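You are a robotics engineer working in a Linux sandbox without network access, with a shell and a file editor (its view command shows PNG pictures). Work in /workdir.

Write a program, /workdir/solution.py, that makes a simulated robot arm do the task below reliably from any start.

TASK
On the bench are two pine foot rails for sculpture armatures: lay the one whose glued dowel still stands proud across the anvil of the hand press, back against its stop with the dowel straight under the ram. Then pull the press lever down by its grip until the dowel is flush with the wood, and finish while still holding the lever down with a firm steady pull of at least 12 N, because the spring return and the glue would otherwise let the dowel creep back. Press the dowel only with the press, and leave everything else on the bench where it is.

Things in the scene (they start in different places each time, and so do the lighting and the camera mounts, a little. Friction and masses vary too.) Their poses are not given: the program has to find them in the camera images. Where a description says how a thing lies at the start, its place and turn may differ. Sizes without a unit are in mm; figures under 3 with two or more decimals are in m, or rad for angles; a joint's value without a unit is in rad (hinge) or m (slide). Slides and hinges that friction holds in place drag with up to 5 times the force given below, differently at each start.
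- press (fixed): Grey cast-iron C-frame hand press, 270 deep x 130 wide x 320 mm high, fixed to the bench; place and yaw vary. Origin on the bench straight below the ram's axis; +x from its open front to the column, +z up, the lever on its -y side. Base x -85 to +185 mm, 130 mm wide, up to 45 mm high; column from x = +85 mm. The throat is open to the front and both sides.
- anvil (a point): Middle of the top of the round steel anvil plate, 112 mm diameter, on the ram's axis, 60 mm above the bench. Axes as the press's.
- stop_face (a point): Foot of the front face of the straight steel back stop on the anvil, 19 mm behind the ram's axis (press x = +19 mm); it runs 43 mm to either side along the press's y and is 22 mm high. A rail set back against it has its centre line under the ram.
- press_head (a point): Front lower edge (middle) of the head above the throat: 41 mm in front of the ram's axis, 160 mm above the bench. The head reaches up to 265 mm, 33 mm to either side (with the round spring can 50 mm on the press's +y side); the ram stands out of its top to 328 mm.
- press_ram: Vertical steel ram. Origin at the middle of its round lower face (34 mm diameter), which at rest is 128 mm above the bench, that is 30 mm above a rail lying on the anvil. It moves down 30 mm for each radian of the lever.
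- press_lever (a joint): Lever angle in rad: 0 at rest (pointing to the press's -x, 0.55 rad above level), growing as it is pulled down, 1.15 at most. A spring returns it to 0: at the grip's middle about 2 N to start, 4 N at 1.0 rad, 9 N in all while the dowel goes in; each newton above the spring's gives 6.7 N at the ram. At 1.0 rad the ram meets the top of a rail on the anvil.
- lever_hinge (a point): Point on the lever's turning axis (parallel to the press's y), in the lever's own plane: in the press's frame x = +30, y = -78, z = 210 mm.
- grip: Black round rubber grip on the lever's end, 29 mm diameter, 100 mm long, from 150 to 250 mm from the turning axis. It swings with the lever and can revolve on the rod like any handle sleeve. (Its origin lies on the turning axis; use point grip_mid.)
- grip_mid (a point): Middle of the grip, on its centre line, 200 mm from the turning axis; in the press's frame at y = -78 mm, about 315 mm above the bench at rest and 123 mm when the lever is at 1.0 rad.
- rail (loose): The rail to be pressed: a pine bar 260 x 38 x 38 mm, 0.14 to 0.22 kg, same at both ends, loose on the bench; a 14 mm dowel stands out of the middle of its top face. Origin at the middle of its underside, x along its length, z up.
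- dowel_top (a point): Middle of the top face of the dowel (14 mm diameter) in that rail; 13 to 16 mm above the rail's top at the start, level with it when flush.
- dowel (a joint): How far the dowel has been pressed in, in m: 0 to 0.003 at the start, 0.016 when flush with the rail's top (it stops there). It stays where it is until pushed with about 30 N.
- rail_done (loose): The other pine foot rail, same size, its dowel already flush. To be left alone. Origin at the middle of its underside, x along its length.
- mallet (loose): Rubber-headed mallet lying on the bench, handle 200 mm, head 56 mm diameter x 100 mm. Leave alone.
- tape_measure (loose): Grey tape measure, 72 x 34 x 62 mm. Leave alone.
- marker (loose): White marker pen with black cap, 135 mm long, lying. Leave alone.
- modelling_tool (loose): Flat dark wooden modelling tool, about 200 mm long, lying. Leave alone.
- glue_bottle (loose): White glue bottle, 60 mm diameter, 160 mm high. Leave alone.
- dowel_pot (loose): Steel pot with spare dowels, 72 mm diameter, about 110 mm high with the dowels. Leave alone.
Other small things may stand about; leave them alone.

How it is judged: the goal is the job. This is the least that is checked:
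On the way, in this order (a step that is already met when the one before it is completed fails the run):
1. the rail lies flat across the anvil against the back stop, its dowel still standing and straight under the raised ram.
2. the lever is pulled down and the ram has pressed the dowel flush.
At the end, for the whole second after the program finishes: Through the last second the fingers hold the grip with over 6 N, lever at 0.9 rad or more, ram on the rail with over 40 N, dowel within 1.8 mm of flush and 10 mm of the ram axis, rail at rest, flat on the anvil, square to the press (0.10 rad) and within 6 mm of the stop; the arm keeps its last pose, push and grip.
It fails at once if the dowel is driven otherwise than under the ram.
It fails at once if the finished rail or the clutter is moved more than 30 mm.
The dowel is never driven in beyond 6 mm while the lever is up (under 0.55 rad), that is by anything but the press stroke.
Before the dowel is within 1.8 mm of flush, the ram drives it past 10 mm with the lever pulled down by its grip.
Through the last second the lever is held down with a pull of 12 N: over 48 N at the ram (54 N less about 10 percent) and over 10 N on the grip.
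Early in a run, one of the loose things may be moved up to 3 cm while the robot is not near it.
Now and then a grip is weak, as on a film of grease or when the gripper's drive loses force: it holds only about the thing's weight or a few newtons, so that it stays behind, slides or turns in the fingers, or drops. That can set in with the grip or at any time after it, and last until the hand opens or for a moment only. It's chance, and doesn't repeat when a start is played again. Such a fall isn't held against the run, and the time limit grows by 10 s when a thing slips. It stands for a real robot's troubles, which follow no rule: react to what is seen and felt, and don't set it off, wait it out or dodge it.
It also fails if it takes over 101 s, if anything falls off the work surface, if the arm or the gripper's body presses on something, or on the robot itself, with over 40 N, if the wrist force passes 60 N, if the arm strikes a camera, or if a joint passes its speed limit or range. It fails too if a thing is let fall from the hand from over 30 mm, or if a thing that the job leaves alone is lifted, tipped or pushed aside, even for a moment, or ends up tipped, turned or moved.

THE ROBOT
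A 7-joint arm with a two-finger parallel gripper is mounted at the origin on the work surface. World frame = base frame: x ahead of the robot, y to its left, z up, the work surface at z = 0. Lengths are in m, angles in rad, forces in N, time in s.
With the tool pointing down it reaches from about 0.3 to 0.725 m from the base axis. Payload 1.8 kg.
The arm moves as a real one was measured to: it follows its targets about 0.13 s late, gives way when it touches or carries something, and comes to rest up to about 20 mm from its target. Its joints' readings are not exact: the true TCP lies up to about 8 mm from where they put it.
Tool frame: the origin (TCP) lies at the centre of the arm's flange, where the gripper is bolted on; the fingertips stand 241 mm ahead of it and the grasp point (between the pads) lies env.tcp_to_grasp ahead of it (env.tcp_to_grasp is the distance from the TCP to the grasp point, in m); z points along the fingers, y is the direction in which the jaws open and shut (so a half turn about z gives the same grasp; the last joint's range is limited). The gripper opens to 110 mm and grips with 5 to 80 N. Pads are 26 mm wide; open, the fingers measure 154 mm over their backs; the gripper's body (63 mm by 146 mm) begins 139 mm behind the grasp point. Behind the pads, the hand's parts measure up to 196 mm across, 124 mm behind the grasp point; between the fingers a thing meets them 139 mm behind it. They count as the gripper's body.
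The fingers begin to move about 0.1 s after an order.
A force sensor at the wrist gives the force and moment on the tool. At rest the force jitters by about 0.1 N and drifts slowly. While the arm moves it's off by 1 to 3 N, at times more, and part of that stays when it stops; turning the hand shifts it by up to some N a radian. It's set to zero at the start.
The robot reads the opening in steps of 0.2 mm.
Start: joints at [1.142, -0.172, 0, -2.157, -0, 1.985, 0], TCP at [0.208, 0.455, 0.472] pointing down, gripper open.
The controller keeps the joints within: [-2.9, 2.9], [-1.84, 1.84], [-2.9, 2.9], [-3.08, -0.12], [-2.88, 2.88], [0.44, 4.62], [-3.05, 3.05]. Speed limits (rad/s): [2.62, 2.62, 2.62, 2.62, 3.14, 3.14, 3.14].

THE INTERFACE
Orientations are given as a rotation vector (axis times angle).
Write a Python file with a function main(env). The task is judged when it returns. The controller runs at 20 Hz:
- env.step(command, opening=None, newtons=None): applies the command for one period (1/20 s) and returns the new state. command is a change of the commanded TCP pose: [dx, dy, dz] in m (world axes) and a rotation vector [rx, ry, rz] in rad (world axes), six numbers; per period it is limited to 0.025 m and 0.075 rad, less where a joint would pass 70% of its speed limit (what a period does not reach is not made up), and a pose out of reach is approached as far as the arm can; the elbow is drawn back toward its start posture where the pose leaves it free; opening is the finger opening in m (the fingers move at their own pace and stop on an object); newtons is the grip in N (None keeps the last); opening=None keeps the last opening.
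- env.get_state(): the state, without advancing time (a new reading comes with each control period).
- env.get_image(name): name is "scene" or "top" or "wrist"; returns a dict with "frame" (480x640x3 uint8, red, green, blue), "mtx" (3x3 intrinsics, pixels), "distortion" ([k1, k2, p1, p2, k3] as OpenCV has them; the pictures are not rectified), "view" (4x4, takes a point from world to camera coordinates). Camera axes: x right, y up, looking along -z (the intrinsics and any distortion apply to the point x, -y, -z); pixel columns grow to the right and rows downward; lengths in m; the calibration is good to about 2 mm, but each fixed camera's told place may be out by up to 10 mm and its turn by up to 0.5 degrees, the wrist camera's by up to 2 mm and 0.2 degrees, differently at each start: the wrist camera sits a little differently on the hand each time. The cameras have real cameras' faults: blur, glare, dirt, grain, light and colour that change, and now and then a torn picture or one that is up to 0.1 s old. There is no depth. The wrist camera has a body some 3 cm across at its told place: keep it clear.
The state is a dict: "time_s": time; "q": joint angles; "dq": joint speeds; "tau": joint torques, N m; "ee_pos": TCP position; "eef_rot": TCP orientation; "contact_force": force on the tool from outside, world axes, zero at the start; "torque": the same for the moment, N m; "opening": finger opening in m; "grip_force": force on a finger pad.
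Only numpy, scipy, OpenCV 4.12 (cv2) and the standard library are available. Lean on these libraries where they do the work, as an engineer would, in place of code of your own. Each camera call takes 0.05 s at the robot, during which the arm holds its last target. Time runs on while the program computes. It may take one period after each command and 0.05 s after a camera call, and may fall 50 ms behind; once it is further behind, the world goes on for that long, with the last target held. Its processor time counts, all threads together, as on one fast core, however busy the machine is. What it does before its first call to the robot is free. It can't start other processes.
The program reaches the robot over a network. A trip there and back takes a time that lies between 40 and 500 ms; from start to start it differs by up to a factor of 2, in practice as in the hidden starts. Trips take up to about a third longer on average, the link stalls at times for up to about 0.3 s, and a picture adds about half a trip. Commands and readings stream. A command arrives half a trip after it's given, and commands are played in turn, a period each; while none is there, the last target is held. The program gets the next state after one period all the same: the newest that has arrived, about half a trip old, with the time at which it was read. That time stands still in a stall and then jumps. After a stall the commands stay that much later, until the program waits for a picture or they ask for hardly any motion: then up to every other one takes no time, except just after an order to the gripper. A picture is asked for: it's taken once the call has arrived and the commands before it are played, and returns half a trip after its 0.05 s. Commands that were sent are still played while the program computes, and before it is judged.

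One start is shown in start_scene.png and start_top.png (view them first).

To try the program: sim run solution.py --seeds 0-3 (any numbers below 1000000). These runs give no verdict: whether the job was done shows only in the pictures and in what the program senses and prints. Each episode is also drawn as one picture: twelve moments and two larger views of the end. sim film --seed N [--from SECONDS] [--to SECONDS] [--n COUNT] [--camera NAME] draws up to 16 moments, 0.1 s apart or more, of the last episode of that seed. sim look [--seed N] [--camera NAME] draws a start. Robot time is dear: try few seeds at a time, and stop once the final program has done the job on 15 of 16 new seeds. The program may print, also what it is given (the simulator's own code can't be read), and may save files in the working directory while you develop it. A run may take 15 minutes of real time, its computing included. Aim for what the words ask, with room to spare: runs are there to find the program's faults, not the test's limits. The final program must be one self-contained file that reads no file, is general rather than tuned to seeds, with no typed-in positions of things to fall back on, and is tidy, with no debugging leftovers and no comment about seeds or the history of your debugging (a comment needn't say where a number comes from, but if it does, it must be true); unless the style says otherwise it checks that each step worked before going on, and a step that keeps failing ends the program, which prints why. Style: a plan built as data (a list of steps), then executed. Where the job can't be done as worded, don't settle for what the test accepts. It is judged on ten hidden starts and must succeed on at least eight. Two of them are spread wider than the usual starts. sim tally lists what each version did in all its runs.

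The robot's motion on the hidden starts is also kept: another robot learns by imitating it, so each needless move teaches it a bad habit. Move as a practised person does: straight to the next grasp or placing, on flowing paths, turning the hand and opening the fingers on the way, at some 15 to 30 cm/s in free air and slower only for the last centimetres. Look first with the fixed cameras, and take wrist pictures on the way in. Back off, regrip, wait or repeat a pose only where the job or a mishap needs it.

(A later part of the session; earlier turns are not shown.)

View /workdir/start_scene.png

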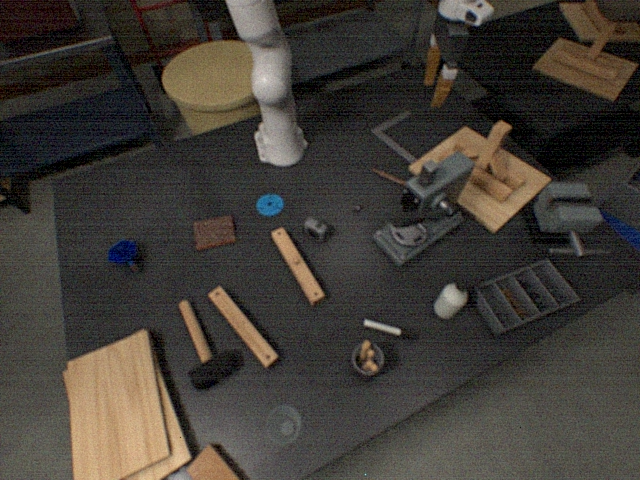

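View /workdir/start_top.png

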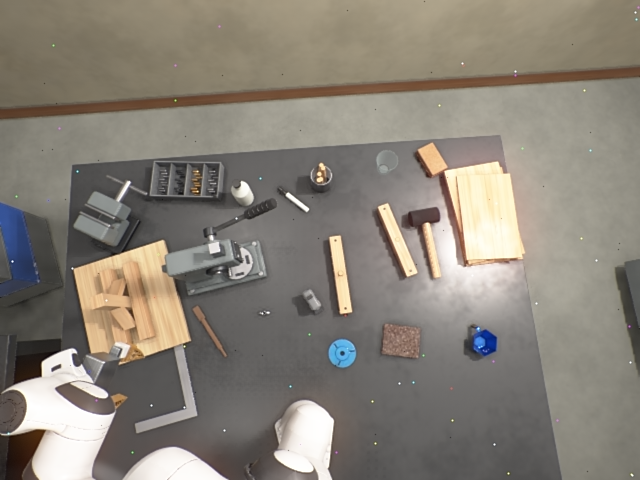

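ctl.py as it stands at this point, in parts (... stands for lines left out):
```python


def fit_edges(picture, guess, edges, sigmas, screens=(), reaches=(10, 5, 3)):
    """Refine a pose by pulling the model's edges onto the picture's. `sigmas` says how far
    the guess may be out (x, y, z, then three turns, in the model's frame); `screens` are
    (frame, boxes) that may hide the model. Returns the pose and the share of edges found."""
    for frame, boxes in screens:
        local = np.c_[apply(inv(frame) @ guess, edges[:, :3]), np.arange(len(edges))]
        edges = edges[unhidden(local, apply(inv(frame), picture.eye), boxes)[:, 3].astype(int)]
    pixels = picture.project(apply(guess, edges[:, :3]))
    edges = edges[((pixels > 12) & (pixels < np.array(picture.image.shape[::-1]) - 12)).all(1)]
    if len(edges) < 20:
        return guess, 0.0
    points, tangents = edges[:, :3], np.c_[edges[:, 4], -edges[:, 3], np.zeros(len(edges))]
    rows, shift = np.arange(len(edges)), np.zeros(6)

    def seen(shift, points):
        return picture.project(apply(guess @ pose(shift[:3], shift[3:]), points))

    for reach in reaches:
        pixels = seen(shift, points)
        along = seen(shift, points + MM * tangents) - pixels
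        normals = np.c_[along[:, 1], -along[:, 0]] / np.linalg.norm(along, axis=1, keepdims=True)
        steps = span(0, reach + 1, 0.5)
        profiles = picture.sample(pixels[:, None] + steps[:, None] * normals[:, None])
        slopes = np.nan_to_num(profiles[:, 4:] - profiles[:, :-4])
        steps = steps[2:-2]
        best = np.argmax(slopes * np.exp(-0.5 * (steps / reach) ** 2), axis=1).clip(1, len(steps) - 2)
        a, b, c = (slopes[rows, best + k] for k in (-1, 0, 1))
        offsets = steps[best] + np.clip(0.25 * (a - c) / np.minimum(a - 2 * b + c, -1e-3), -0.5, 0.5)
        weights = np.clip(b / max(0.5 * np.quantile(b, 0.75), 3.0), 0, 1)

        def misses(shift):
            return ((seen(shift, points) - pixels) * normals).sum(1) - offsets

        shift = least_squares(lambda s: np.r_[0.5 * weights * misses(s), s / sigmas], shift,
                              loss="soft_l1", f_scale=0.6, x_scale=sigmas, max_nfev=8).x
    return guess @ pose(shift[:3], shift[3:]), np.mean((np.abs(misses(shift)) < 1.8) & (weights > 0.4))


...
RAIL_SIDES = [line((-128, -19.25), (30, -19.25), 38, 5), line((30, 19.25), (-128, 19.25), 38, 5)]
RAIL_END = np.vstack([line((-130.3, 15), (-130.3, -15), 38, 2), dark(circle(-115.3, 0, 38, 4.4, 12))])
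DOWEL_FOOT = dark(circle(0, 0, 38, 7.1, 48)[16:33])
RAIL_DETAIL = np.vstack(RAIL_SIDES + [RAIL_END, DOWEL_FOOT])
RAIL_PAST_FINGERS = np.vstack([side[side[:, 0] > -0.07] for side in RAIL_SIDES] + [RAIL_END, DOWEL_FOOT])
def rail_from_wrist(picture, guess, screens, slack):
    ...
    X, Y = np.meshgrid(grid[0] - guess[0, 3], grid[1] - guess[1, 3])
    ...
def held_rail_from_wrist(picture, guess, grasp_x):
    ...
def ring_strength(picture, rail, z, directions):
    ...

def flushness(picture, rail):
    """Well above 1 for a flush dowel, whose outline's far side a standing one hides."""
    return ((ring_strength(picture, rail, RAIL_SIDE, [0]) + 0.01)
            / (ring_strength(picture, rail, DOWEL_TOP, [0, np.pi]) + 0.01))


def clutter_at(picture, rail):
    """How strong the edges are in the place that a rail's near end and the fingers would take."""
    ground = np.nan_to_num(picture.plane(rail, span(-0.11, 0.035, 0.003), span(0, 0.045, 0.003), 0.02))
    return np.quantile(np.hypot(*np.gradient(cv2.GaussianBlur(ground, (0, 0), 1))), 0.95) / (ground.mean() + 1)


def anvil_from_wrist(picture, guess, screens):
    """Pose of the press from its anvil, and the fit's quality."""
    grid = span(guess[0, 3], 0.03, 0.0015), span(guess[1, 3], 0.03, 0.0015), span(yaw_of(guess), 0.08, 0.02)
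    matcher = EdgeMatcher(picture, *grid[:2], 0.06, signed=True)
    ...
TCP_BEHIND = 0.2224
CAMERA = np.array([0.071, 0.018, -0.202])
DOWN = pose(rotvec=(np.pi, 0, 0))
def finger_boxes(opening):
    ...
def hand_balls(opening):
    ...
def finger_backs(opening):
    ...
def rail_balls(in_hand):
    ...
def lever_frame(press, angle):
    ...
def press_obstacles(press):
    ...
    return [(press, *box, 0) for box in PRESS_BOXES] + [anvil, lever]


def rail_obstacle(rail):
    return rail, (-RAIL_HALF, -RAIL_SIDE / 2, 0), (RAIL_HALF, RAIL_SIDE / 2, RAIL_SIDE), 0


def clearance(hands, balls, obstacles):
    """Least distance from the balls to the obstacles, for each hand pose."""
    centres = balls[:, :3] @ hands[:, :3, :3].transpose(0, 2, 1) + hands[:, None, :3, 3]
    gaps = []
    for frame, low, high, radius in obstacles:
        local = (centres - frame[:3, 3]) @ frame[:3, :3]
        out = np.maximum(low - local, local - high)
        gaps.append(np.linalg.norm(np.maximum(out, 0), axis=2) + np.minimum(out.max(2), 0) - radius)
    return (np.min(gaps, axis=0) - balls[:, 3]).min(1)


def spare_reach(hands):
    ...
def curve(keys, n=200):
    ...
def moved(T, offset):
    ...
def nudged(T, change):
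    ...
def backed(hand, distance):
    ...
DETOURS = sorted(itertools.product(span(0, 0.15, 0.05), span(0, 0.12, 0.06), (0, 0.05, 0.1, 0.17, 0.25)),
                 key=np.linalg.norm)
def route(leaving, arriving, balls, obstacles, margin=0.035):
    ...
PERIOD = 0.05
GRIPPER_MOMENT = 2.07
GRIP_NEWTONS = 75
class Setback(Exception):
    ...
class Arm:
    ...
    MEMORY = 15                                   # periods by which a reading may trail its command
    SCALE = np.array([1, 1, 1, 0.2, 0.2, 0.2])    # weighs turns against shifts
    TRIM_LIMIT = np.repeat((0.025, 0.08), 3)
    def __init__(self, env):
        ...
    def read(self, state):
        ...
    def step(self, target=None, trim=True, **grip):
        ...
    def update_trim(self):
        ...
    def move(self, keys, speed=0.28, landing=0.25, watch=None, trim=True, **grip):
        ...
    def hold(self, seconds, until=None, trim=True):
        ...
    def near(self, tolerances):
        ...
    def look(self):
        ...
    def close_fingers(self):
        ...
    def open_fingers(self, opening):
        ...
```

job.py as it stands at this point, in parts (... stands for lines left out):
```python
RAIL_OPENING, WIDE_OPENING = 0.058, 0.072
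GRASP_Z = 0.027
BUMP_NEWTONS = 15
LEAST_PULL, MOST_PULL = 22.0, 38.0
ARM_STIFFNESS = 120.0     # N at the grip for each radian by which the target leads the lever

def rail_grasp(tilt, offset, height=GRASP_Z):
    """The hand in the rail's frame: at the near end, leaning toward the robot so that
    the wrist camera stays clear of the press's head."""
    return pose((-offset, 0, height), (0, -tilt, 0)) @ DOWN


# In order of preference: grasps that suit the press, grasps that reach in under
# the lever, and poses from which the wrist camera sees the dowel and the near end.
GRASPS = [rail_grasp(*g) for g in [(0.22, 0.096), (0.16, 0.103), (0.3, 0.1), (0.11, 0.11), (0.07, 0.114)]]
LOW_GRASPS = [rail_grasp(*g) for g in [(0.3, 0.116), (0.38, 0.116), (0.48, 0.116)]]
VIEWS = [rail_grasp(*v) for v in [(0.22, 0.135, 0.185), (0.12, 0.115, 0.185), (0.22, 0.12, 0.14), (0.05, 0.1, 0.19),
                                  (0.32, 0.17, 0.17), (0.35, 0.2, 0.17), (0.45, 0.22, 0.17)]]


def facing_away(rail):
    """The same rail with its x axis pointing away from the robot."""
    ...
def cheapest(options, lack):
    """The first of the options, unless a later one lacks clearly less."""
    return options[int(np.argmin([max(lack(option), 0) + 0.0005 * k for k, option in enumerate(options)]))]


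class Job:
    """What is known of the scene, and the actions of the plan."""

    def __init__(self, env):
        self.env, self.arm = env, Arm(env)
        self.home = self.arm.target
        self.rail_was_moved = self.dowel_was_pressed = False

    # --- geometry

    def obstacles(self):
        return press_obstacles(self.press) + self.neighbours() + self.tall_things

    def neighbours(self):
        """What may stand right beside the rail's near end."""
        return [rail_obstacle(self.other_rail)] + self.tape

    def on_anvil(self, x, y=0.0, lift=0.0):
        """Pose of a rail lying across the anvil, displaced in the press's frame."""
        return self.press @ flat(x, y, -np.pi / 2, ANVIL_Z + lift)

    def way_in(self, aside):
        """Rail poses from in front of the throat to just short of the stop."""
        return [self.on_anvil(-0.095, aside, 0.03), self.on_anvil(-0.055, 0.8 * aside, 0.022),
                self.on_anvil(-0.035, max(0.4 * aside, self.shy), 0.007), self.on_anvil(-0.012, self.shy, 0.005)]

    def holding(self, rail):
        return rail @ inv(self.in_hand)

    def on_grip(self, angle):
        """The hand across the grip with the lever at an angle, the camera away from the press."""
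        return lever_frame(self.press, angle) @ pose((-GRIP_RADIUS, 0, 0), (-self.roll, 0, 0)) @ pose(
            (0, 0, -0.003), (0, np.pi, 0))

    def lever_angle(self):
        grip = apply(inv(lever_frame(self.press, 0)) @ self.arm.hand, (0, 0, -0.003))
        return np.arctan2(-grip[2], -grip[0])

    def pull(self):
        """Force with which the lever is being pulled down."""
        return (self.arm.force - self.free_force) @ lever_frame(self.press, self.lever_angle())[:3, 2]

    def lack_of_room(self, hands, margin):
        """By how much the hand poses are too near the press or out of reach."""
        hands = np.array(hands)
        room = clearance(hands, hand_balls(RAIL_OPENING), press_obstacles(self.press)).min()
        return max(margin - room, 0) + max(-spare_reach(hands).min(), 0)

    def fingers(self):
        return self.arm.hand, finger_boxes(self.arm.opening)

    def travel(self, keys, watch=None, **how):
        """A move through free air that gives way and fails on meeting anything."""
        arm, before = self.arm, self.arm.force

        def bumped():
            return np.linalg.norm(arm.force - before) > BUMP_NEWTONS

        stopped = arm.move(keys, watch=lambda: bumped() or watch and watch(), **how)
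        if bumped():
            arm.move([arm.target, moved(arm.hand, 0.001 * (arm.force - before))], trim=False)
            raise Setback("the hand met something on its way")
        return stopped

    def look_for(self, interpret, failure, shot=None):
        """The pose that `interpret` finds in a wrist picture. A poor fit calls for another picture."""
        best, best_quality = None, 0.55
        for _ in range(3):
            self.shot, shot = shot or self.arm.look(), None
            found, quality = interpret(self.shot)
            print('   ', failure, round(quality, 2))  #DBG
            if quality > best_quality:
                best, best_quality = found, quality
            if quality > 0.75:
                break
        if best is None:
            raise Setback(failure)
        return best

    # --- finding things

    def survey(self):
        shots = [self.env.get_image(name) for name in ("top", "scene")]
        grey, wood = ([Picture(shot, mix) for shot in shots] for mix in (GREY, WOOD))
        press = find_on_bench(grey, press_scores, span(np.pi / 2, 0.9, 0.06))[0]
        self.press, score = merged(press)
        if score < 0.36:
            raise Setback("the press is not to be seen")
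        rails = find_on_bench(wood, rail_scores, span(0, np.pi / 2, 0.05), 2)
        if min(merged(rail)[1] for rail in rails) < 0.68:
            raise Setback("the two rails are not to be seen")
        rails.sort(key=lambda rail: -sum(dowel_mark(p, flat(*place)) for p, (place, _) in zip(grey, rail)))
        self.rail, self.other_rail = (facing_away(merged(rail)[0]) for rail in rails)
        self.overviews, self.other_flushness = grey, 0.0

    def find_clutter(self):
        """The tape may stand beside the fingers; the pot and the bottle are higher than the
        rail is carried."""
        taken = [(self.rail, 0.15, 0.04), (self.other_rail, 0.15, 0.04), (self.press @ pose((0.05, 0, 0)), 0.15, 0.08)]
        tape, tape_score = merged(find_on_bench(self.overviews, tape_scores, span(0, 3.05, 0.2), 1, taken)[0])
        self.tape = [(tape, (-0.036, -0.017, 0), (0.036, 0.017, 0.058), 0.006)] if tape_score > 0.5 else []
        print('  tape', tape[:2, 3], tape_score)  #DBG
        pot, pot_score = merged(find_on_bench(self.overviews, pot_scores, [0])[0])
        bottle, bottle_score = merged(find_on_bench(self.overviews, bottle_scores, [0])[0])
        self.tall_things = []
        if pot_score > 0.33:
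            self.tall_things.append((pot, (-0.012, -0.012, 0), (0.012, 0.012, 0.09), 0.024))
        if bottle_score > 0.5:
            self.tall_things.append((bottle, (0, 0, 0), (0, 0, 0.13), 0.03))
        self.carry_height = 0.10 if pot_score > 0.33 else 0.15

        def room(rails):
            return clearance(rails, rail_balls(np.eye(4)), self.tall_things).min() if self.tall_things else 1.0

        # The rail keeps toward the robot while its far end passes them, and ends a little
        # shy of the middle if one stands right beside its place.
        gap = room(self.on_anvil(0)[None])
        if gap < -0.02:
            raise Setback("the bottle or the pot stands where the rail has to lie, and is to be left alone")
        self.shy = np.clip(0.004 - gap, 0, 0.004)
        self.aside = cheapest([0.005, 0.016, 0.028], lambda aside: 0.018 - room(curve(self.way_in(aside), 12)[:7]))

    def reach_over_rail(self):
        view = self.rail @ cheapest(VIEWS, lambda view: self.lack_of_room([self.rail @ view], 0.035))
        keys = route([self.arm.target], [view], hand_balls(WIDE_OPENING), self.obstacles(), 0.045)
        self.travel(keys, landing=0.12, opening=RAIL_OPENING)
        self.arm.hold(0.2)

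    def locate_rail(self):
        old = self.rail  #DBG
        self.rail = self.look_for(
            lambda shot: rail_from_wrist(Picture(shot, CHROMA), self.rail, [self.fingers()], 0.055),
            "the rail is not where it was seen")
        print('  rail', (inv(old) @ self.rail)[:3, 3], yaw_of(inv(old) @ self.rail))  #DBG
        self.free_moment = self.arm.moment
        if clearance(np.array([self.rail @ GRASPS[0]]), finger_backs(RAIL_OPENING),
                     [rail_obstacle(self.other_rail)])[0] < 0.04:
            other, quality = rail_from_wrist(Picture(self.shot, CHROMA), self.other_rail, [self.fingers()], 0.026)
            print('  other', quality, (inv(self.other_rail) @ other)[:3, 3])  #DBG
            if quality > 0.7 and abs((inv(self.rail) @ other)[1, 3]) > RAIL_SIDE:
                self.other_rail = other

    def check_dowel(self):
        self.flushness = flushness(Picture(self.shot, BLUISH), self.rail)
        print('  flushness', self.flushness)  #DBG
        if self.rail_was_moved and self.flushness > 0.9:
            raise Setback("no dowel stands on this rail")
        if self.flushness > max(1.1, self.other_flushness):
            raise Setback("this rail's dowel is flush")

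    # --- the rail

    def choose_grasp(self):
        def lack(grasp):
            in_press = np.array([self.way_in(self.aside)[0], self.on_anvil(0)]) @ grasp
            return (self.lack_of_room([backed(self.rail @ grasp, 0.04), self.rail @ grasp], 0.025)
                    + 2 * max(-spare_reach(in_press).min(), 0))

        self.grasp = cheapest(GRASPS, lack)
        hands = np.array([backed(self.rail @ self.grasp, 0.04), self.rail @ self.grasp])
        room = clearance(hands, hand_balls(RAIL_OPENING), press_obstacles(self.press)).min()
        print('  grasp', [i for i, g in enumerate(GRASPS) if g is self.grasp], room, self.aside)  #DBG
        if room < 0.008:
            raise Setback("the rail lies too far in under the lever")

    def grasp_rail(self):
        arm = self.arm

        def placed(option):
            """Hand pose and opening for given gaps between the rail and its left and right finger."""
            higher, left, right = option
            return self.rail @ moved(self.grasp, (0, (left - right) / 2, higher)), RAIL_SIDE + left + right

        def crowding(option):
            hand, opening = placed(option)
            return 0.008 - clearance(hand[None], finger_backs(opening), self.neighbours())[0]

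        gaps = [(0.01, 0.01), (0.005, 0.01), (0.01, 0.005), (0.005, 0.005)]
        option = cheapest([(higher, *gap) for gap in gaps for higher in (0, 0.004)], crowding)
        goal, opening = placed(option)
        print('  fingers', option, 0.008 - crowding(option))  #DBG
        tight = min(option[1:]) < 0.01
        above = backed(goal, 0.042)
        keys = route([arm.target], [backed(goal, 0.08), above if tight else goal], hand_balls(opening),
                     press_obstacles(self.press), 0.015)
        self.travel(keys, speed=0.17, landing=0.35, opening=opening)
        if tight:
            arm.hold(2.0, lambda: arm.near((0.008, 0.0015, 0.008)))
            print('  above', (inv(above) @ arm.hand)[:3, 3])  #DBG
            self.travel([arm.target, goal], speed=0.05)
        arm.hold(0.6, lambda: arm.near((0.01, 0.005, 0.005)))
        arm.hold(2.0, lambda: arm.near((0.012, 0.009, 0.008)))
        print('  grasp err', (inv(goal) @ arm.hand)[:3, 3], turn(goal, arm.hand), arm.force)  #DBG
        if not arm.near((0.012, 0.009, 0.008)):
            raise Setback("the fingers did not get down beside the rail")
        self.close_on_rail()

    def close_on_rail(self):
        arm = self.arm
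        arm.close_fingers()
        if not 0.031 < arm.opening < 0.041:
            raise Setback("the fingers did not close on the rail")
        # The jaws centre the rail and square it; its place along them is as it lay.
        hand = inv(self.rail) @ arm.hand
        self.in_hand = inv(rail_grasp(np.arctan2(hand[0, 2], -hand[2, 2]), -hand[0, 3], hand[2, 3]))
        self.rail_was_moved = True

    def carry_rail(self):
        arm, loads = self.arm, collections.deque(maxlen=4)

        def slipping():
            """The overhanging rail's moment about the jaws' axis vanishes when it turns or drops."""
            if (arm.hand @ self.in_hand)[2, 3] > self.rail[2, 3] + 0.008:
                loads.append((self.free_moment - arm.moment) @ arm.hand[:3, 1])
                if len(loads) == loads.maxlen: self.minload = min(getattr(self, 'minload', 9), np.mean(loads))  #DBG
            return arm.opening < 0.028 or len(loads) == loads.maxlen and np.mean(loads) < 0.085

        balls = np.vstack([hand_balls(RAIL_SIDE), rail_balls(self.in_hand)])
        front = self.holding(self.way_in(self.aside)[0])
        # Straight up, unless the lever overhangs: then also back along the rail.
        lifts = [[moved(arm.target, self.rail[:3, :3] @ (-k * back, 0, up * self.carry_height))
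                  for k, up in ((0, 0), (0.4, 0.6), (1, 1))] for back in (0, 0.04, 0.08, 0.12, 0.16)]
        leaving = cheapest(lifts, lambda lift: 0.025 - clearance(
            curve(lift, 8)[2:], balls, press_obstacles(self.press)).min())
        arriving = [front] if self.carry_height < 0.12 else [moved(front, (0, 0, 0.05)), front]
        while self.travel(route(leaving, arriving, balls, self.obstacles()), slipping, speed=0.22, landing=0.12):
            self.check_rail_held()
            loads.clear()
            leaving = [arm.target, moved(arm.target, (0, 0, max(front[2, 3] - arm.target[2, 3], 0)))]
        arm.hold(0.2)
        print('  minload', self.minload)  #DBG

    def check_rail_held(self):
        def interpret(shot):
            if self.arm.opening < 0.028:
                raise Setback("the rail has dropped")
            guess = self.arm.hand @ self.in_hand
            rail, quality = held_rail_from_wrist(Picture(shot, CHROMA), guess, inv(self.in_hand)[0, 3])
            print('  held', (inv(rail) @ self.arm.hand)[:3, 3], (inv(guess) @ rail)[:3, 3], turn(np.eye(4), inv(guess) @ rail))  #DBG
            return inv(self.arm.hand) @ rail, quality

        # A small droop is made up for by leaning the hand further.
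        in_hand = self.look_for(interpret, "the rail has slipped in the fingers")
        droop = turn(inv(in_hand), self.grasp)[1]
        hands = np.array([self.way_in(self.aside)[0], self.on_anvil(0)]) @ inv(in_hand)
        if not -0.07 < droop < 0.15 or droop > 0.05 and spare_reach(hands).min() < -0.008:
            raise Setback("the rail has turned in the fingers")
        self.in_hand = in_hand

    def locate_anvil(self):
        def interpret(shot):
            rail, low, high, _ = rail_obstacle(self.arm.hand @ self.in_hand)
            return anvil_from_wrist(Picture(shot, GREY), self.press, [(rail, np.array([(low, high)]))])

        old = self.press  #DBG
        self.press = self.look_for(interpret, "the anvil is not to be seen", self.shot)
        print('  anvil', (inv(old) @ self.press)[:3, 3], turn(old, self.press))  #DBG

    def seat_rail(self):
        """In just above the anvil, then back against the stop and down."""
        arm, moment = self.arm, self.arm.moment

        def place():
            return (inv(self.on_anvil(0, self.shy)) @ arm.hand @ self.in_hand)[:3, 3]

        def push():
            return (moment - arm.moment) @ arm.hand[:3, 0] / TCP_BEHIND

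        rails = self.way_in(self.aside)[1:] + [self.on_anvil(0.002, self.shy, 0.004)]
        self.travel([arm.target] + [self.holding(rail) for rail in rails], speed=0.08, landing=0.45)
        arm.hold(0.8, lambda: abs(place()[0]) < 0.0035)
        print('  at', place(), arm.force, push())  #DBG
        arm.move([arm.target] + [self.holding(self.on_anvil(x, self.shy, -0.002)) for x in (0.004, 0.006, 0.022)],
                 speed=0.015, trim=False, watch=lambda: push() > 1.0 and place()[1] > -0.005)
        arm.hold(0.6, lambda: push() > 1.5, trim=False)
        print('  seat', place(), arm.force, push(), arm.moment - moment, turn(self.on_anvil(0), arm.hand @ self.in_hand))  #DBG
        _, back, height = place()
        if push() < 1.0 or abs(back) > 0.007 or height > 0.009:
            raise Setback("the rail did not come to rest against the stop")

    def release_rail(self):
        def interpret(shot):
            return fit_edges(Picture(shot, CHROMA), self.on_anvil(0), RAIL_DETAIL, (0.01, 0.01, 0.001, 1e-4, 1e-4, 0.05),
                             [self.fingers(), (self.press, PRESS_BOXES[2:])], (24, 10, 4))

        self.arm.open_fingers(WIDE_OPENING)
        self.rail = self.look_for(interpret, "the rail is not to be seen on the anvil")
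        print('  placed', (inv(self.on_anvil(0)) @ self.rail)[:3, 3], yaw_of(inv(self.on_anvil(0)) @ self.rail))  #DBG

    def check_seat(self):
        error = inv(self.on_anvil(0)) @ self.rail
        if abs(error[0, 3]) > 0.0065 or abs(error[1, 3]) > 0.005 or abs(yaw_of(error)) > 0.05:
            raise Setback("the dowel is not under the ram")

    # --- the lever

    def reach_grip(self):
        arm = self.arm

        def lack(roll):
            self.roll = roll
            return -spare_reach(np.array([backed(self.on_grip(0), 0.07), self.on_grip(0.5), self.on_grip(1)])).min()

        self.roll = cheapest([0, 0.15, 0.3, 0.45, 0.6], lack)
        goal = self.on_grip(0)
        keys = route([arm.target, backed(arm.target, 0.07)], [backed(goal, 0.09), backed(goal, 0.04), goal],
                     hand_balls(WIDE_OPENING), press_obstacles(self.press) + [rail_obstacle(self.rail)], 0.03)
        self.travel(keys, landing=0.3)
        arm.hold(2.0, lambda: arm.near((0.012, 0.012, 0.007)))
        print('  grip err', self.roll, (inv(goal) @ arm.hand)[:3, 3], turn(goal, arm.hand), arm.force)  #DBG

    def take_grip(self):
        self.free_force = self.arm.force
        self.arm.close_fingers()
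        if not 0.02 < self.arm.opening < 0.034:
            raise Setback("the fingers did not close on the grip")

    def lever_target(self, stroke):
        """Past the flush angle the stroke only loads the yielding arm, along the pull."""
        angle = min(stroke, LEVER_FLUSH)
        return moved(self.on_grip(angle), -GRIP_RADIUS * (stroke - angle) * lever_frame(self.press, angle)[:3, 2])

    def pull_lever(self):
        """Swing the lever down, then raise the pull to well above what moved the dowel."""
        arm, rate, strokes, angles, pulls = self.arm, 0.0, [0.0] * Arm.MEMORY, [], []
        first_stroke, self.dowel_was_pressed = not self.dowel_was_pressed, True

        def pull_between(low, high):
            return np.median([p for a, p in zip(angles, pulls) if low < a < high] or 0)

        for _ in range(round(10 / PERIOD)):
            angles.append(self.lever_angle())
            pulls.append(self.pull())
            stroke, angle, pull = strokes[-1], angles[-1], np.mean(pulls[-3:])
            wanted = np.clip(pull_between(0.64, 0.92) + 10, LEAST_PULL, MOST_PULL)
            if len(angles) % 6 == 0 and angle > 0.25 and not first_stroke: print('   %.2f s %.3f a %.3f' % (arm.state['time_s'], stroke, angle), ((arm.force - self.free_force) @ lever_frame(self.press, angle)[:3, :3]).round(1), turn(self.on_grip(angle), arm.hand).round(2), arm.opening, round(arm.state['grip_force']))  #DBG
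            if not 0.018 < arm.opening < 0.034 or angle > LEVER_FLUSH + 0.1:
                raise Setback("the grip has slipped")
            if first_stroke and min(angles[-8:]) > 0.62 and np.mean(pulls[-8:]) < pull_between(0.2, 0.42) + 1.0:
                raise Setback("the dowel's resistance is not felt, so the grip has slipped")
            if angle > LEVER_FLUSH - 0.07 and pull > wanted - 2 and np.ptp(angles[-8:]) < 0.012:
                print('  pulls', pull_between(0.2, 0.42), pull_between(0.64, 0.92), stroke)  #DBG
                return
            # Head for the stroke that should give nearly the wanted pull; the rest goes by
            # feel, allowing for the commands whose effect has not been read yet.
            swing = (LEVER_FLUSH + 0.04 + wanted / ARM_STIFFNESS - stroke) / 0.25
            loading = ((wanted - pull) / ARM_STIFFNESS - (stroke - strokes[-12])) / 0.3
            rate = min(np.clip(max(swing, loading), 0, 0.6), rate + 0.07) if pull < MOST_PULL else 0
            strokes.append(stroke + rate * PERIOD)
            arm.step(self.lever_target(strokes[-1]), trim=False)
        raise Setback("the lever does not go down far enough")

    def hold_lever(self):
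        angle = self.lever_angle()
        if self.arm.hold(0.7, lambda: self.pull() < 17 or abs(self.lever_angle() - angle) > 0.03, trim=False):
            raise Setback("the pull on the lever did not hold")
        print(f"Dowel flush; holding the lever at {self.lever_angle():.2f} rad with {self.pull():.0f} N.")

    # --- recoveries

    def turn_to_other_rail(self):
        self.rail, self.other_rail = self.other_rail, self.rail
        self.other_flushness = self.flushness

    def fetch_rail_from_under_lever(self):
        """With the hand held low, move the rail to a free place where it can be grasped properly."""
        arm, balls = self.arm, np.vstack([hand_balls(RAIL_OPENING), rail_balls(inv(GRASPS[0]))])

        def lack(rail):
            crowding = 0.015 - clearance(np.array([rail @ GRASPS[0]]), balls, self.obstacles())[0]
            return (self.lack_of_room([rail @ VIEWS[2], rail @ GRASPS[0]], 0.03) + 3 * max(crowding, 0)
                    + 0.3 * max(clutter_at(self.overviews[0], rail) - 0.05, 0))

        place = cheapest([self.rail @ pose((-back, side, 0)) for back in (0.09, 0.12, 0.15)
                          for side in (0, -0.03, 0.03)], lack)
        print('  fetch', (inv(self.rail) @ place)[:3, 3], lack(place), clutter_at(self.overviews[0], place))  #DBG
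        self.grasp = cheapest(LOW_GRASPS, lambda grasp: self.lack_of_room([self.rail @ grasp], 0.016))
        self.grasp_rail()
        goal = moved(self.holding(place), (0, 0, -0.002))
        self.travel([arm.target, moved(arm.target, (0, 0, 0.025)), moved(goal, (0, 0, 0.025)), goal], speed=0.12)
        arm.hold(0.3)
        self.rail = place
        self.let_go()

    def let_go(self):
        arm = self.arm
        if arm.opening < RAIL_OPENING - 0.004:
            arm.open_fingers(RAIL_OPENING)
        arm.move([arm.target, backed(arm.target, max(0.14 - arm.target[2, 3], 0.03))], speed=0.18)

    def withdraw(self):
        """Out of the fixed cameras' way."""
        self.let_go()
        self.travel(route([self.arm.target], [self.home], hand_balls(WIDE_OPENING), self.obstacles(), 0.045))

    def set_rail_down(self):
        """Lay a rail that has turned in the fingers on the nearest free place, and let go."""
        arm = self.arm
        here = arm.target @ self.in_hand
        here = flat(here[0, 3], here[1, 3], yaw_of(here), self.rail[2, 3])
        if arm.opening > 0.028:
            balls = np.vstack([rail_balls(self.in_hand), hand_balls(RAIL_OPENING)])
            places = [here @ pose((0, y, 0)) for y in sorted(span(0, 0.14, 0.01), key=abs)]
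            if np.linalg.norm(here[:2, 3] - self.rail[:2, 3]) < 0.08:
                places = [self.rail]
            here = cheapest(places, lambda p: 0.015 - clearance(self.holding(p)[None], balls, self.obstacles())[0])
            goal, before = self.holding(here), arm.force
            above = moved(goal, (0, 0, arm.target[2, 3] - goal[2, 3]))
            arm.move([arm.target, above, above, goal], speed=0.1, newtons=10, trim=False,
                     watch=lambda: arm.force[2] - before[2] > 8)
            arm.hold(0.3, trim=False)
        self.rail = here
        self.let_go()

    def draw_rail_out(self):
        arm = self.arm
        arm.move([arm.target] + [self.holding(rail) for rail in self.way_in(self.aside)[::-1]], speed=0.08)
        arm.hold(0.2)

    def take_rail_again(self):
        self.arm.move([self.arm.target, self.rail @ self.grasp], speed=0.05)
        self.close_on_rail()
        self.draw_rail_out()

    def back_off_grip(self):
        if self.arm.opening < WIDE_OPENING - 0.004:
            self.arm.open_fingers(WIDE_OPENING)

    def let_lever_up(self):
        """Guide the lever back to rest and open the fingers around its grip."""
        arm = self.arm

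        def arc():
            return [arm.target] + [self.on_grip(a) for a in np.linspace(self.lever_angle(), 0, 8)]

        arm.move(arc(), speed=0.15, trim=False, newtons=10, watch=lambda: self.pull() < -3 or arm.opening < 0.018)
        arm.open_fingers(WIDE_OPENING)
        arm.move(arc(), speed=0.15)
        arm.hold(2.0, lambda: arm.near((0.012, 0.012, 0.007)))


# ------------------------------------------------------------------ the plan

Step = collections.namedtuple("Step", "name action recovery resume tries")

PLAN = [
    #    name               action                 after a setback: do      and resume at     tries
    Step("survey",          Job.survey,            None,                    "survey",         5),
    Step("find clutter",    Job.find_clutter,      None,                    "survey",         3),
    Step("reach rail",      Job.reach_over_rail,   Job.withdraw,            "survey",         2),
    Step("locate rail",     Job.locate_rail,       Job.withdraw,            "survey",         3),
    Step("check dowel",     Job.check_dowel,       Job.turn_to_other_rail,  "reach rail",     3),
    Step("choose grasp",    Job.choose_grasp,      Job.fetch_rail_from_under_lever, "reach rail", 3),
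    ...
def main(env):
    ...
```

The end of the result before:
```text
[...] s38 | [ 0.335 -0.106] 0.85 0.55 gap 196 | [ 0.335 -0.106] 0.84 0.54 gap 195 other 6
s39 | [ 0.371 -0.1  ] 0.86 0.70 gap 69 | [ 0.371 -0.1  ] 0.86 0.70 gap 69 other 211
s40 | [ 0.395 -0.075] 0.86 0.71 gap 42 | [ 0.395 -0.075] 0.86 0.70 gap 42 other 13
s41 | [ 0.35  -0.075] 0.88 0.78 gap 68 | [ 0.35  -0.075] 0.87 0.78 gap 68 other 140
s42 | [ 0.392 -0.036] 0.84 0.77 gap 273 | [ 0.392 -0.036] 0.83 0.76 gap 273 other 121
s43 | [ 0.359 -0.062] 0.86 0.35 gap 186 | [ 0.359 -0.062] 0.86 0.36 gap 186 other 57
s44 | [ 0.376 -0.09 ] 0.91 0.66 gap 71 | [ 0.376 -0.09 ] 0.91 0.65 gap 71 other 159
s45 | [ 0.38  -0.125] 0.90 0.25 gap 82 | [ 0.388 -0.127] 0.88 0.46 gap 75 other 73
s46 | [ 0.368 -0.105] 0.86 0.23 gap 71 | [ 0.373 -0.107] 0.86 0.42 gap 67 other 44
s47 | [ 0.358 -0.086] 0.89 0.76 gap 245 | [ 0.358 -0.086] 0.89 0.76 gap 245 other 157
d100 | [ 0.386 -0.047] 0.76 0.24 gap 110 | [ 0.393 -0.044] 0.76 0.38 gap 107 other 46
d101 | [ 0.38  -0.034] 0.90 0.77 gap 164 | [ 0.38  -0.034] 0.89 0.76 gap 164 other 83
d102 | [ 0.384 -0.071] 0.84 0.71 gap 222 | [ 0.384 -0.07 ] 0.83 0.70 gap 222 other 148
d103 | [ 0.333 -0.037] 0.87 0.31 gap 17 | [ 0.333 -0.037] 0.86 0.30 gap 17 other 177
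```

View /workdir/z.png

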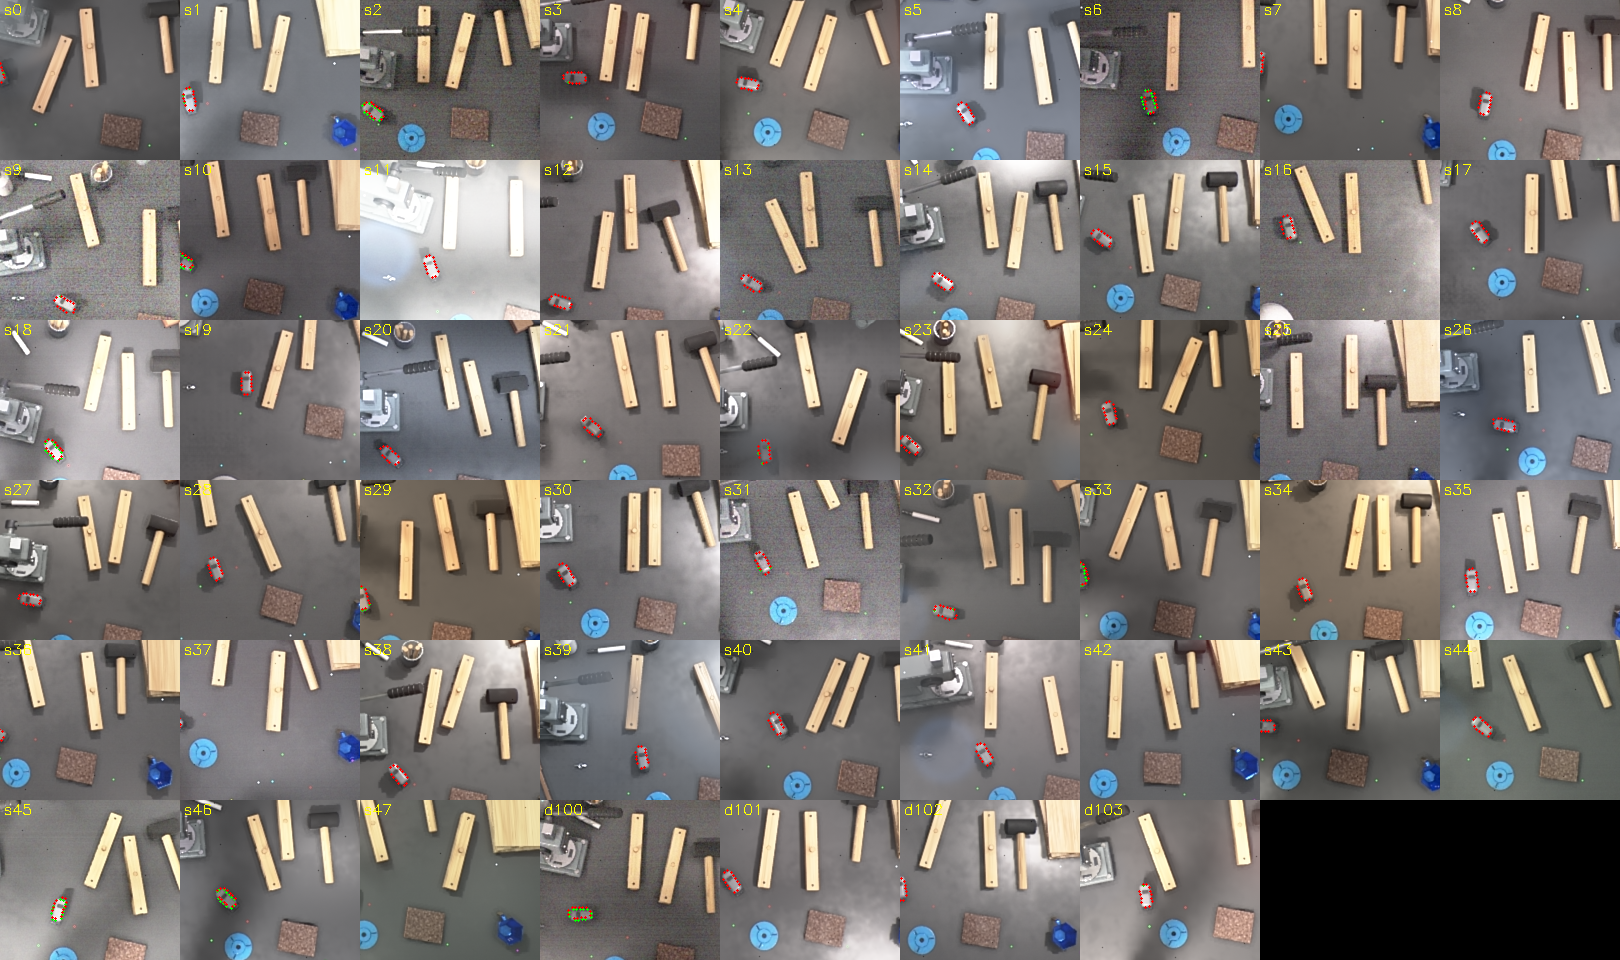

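```bash
cd /workdir && cp job.py job_v8.py && cp ctl.py ctl_v8.py && python3 - <<'E'
import re
c=open('ctl.py').read()
c=c.replace('''def fit_edges(picture, guess, edges, sigmas, screens=(), reaches=(10, 5, 3)):
    """Refine a pose by pulling the model's edges onto the picture's. `sigmas` says how far
    the guess may be out (x, y, z, then three turns, in the model's frame); `screens` are
    (frame, boxes) that may hide the model. Returns the pose and the share of edges found."""
    for frame, boxes in screens:
        local = np.c_[apply(inv(frame) @ guess, edges[:, :3]), np.arange(len(edges))]
        edges = edges[unhidden(local, apply(inv(frame), picture.eye), boxes)[:, 3].astype(int)]
    pixels = picture.project(apply(guess, edges[:, :3]))
    edges = edges[((pixels > 12) & (pixels < np.array(picture.image.shape[::-1]) - 12)).all(1)]
    if len''','''def in_view(picture, place, edges, screens):
    """The edge points that are in the picture; `screens` are (frame, boxes) that may hide them."""
    for frame, boxes in screens:
        local = np.c_[apply(inv(frame) @ place, edges[:, :3]), np.arange(len(edges))]
        edges = edges[unhidden(local, apply(inv(frame), picture.eye), boxes)[:, 3].astype(int)]
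    pixels = picture.project(apply(place, edges[:, :3]))
    return edges[((pixels > 12) & (pixels < np.array(picture.image.shape[::-1]) - 12)).all(1)]


def fit_edges(picture, guess, edges, sigmas, screens=(), reaches=(10, 5, 3)):
    """Refine a pose by pulling the model's edges onto the picture's. `sigmas` says how far
    the guess may be out (x, y, z, then three turns, in the model's frame). Returns the pose
    and the share of edges found."""
    edges = in_view(picture, guess, edges, screens)
    if len''')
c=c.replace('''def clutter_at(picture, rail):
    """How strong the edges are in the place that a rail's near end and the fingers would take."""
    ground = np.nan_to_num(picture.plane(rail, span(-0.11, 0.035, 0.003), span(0, 0.045, 0.003), 0.02))
    return np.quantile(np.hypot(*np.gradient(cv2.GaussianBlur(ground, (0, 0), 1))), 0.95) / (ground.mean() + 1)
''','''def tape_from_wrist(picture, guess, screens):
    """Pose of the tape measure; the guess stands if too little of it is seen."""
    edges = in_view(picture, guess, TAPE_OUTLINE, screens)
    grid = span(guess[0, 3], 0.02, 0.0015), span(guess[1, 3], 0.02, 0.0015), span(yaw_of(guess), 0.2, 0.05)
    matcher = EdgeMatcher(picture, *grid[:2], 0.045, signed=True)
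    place, score = peak(np.array([matcher.score(edges, yaw) for yaw in grid[2]]), *grid)
    return flat(*place) if len(edges) >= 18 and score > 0.7 else guess


def clutter_at(picture, place, rail):
    """How strong the edges are, apart from the rail's own, where its near end and the
    fingers would be if it lay at `place`."""
    xs, ys = span(-0.11, 0.035, 0.003), span(0, 0.045, 0.003)
    ground = np.nan_to_num(picture.plane(place, xs, ys, 0.02))
    slopes = np.hypot(*np.gradient(cv2.GaussianBlur(ground, (0, 0), 1)))
    cells = apply(inv(rail) @ place, np.dstack(np.meshgrid(xs, ys, 0)))
    slopes[(np.abs(cells[..., :2]) < (RAIL_HALF + 0.015, 0.034)).all(2)] = 0
    return np.quantile(slopes, 0.95) / (ground.mean() + 1)
''')
c=c.replace('''def clearance(hands''','''def tape_obstacle(tape):
    return tape, (-0.032, -0.015, 0), (0.032, 0.015, 0.058), 0.004


def clearance(hands''')
open('ctl.py','w').write(c)

j=open('job.py').read()
j=j.replace('''# In order of preference: grasps that suit the press, grasps that reach in under
# the lever, and poses from which the wrist camera sees the dowel and the near end.''','''# In order of preference: grasps that suit the press, holds that reach in under the lever
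# or past a neighbour, and poses from which the wrist camera sees the dowel and the near end.''')
j=j.replace('''LOW_GRASPS = [rail_grasp(*g) for g in [(0.3, 0.116), (0.38, 0.116), (0.48, 0.116)]]''','''HOLDS = [rail_grasp(*g) for g in [(0.3, 0.116), (0.38, 0.116), (0.48, 0.116),
                                  (0.1, 0.06), (0.1, 0.03), (0.1, 0.0), (0.1, -0.03), (0.1, -0.06)]]''')
j=j.replace('''        return [rail_obstacle(self.other_rail)] + self.tape
''','''        return [rail_obstacle(self.other_rail)] + [tape_obstacle(tape) for tape in self.tapes]

    def finger_place(self, grasp):
        """Hand pose and opening for a grasp, and the room behind the fingers. A finger keeps
        closer to the rail on a side where a neighbour stands."""
        def room(hand, opening):
            return clearance(hand[None], finger_backs(opening), self.neighbours())[0]

        options = [(self.rail @ moved(grasp, (0, (left - right) / 2, higher)), RAIL_SIDE + left + right)
                   for left, right in itertools.product((0.01, 0.005), repeat=2) for higher in (0, 0.004)]
        best = cheapest(options, lambda option: 0.008 - room(*option))
        return *best, room(*best)

    def spare_hold(self):
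        """The best hold for moving the rail a short way."""
        return cheapest(HOLDS, lambda hold: self.lack_of_room([self.rail @ hold], 0.016)
                        + max(0.008 - self.finger_place(hold)[2], 0))
''')
j=j.replace('''        taken = [(self.rail, 0.15, 0.04), (self.other_rail, 0.15, 0.04), (self.press @ pose((0.05, 0, 0)), 0.15, 0.08)]
        tape, tape_score = merged(find_on_bench(self.overviews, tape_scores, span(0, 3.05, 0.2), 1, taken)[0])
        self.tape = [(tape, (-0.036, -0.017, 0), (0.036, 0.017, 0.058), 0.006)] if tape_score > 0.5 else []
''','''        beyond_rail = pose((self.rail[0, 3] + 0.6, 0, 0)), 0.5, 1.0
        taken = [(self.rail, 0.15, 0.04), (self.other_rail, 0.15, 0.04),
                 (self.press @ pose((0.05, 0, 0)), 0.15, 0.08), beyond_rail]
        tape, tape_score = merged(find_on_bench(self.overviews, tape_scores, span(0, 3.05, 0.2), 1, taken)[0])
        self.tapes = [tape] if tape_score > 0.42 else []
''')
j=j.replace("self.overviews, self.other_flushness = grey, 0.0","self.overviews, self.rail_in_overviews, self.other_flushness = grey, self.rail, 0.0")
a=j.index("        if clearance(np.array([self.rail @ GRASPS[0]]), finger_backs(RAIL_OPENING),")
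b=j.index("    def check_dowel")
j=j[:a]+'''
    def locate_neighbours(self):
        """What stands near the fingers' place is measured in the same picture as the rail."""
        def is_near(obstacle):
            return clearance(np.array([self.rail @ GRASPS[0]]), finger_backs(RAIL_OPENING), [obstacle])[0] < 0.04

        if is_near(rail_obstacle(self.other_rail)):
            other, quality = rail_from_wrist(Picture(self.shot, CHROMA), self.other_rail, [self.fingers()], 0.026)
            print('  other', quality, (inv(self.other_rail) @ other)[:3, 3])  #DBG
            if quality > 0.7 and abs((inv(self.rail) @ other)[1, 3]) > RAIL_SIDE:
                self.other_rail = other
        self.tapes = [tape_from_wrist(Picture(self.shot, GREY), tape, [self.fingers()])
                      if is_near(tape_obstacle(tape)) else tape for tape in self.tapes]

'''+j[b:]
j=j.replace('''                    + 2 * max(-spare_reach(in_press).min(), 0))
''','''                    + 2 * max(-spare_reach(in_press).min(), 0) + max(0.004 - self.finger_place(grasp)[2], 0))
''')
j=j.replace('''            raise Setback("the rail lies too far in under the lever")
''','''            raise Setback("the rail lies too far in under the lever")
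        print('  finger room', self.finger_place(self.grasp)[2])  #DBG
        if self.finger_place(self.grasp)[2] < 0.001 and self.finger_place(self.spare_hold())[2] > 0.004:
            raise Setback("a neighbour leaves the fingers no room at the rail's end")
''')
a=j.index("        def placed(option):")
b=j.index("        above = backed(goal, 0.042)")
j=j[:a].rstrip('\n')+'''
        goal, opening, _ = self.finger_place(self.grasp)
        tight = opening < RAIL_OPENING - 0.001
'''+j[b:]
a=j.index("    def fetch_rail_from_under_lever")
b=j.index("    def let_go")
j=j[:a]+'''    def shift_rail_clear(self):
        """Move the rail, held wherever there is room, to a free place where it can be grasped properly."""
        arm, balls = self.arm, np.vstack([hand_balls(RAIL_OPENING), rail_balls(inv(GRASPS[0]))])
        self.grasp = self.spare_hold()

        def lack(rail):
            room = min(clearance(np.array([rail @ GRASPS[0]]), balls, self.obstacles())[0],
                       clearance(np.array([rail @ self.grasp]), finger_backs(RAIL_OPENING), self.neighbours())[0])
            clutter = clutter_at(self.overviews[0], rail, self.rail_in_overviews)
            return (self.lack_of_room([rail @ VIEWS[2], rail @ GRASPS[0]], 0.03) + 3 * max(0.012 - room, 0)
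                    + 0.3 * max(clutter - 0.05, 0))

        place = cheapest([self.rail @ pose((-back, side, 0)) for back in (0.06, 0.09, 0.12, 0.15, 0)
                          for side in (0, -0.03, 0.03)], lack)
        print('  fetch', (inv(self.rail) @ place)[:3, 3], lack(place), self.grasp[:3, 3])  #DBG
        self.grasp_rail()
        goal = moved(self.holding(place), (0, 0, -0.002))
        self.travel([arm.target, moved(arm.target, (0, 0, 0.025)), moved(goal, (0, 0, 0.025)), goal], speed=0.12)
        arm.hold(0.3)
        self.rail = place
        self.let_go()

'''+j[b:]
j=j.replace('''Job.fetch_rail_from_under_lever, "reach rail", 3),''','''Job.shift_rail_clear,    "reach rail",     3),''')
j=j.replace('''    Step("check dowel",''','''    Step("locate others",   Job.locate_neighbours, None,                    "locate rail",    1),
    Step("check dowel",''')
open('job.py','w').write(j)
E
cat t3.py; ls data | grep -v '^s'; cat out_e.txt | head -150
```

```text
# offline planner check on surveyed starts
from u import load
import full as S, numpy as np, time, sys
from multiprocessing import Pool
class Env:
    tcp_to_grasp=.2224
    def __init__(s,d): s.d=d
    def get_state(s): return s.d['state']
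    def get_image(s,n): return s.d[n][0]
def f(s):
    j=S.Job(Env(load('s%d'%s))); j.survey(); t=time.process_time(); j.choose_grasp(); o='%d tall %d aside %.3f grasp %d view %s'%(s,len(j.tall_things),j.aside,[i for i,g in enumerate(S.GRASPS) if g is j.grasp][0],j.view[:3,3])
    def rep(keys,balls,obs,n):
        p=S.curve(keys,100); c=S.clearance(p,balls,obs); L=np.linalg.norm(np.diff(p[:,:3,3],axis=0),axis=1).sum()
        return ' | via %d clr %3.0f mid %3.0f reach %3.0f L %.2f'%(len(keys)-n,c.min()*1e3,c[25:80].min()*1e3,S.spare_reach(p).min()*1e3,L)
    hov=j.rail@j.view; b=S.hand_balls(.072)
    o+=rep(S.route([j.arm.target],[hov],b,j.obstacles(),.045),b,j.obstacles(),2)
    g=j.rail@j.grasp; j.in_hand=S.inv(j.grasp); b=np.vstack([S.hand_balls(.038),S.rail_balls(j.in_hand)])
    lifts=[[S.moved(g, j.rail[:3, :3] @ (-k * back, 0, up * .1)) for k, up in ((0, 0), (0.4, 0.6), (1, 1))] for back in (0, 0.04, 0.08, 0.12, 0.16)]
    lv=S.cheapest(lifts, lambda lift: 0.025 - S.clearance(S.curve(lift, 8)[2:], b, S.press_obstacles(j.press)).min())
    o+=rep(S.route(lv,[j.holding(j.way_in(j.aside)[0])],b,j.obstacles()),b,j.obstacles(),4)
    g=j.on_anvil(0)@j.grasp
    def lack(r):
        j.roll=r; return -S.spare_reach(np.array([S.backed(j.on_grip(0), 0.07), j.on_grip(0.5), j.on_grip(1)])).min()
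    j.roll=S.cheapest([0,.15,.3,.45,.6],lack); goal=j.on_grip(0); b=S.hand_balls(.072); ob=S.press_obstacles(j.press)+[S.rail_obstacle(j.on_anvil(0))]
    o+=rep(S.route([g,S.backed(g,.07)],[S.backed(goal,.09),S.backed(goal,.04),goal],b,ob,.03),b,ob,5)+' roll %.2f t %.2f'%(j.roll,time.process_time()-t)
    return o
if __name__=='__main__':
    for r in Pool(4).map(f,[18,19,9,27,20,38,32,0,6,22]): print(r)
a12.pkl
b18.pkl
b19.pkl
c13.pkl
c18.pkl
c2.pkl
d100.pkl
d101.pkl
d102.pkl
d103.pkl
e101.pkl
e18.pkl
e19.pkl
e30.pkl
seed 101: ran (23.73 s, 0.6 s of it while the program computed)
  peaks (forces smoothed over 0.04 s; joint_speed as a share of its limit): {'wrist_N': 23.75, 'joint_speed': 0.49}
  printed:
    0.0 survey
    0.0 find clutter
      tape [ 0.3803 -0.0342] 0.8311626613140106
    0.0 reach rail
    5.3 locate rail
        the rail is not where it was seen 1.0
      rail [-0.0218  0.0004  0.0041] -0.011989587377734786
    5.7 check dowel
      flushness 0.06462341
    5.7 choose grasp
      grasp [0] 0.3105546091439491 0.005
    5.7 grasp rail
      fingers (0, 0.01, 0.01) 0.08549993940126749
      grasp err [ 0.0003 -0.0034 -0.004 ] [-0.0014  0.0043  0.0042] [ 1.6334  0.0461 -0.418 ]
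    8.0 carry rail
      minload 0.2439948680206015
    10.7 check hold
      held [-0.0974  0.0005  0.031 ] [ 0.0006  0.0009 -0.0022] [-0.      0.0069  0.014 ]
        the rail has slipped in the fingers 1.0
    11.2 locate anvil
        the anvil is not to be seen 0.98
      anvil [ 0.0044 -0.0033  0.0041] [ 0.     -0.     -0.0054]
    11.2 seat rail
      at [-0.0015 -0.0112  0.0042] [ 1.6162 -0.2915 -2.0573] -0.25202384099331004
      seat [-0.0005  0.0003 -0.0013] [ 0.8263 -1.4049 -0.3583] 1.880066602806588 [-0.3787 -0.0267 -0.2184] [-0.0018  0.0011 -0.0042]
    13.8 release rail
        the rail is not to be seen on the anvil 1.0
      placed [-0.0005  0.0004 -0.0017] -0.006434557725690579
    14.5 check seat
    14.5 reach grip
      grip err 0 [ 0.0005 -0.0116  0.0013] [-0.0153  0.0085  0.0037] [ 1.7487 -2.1349  0.3896]
    18.2 take grip
    18.7 pull lever
      pulls 2.456107112386191 5.368488791474655 1.2185013462331338
    21.5 hold lever
    Dowel flush; holding the lever at 1.01 rad with 23 N.
seed 101 drawn, picture: /workdir/pics/film_63_101.png
1 run
```

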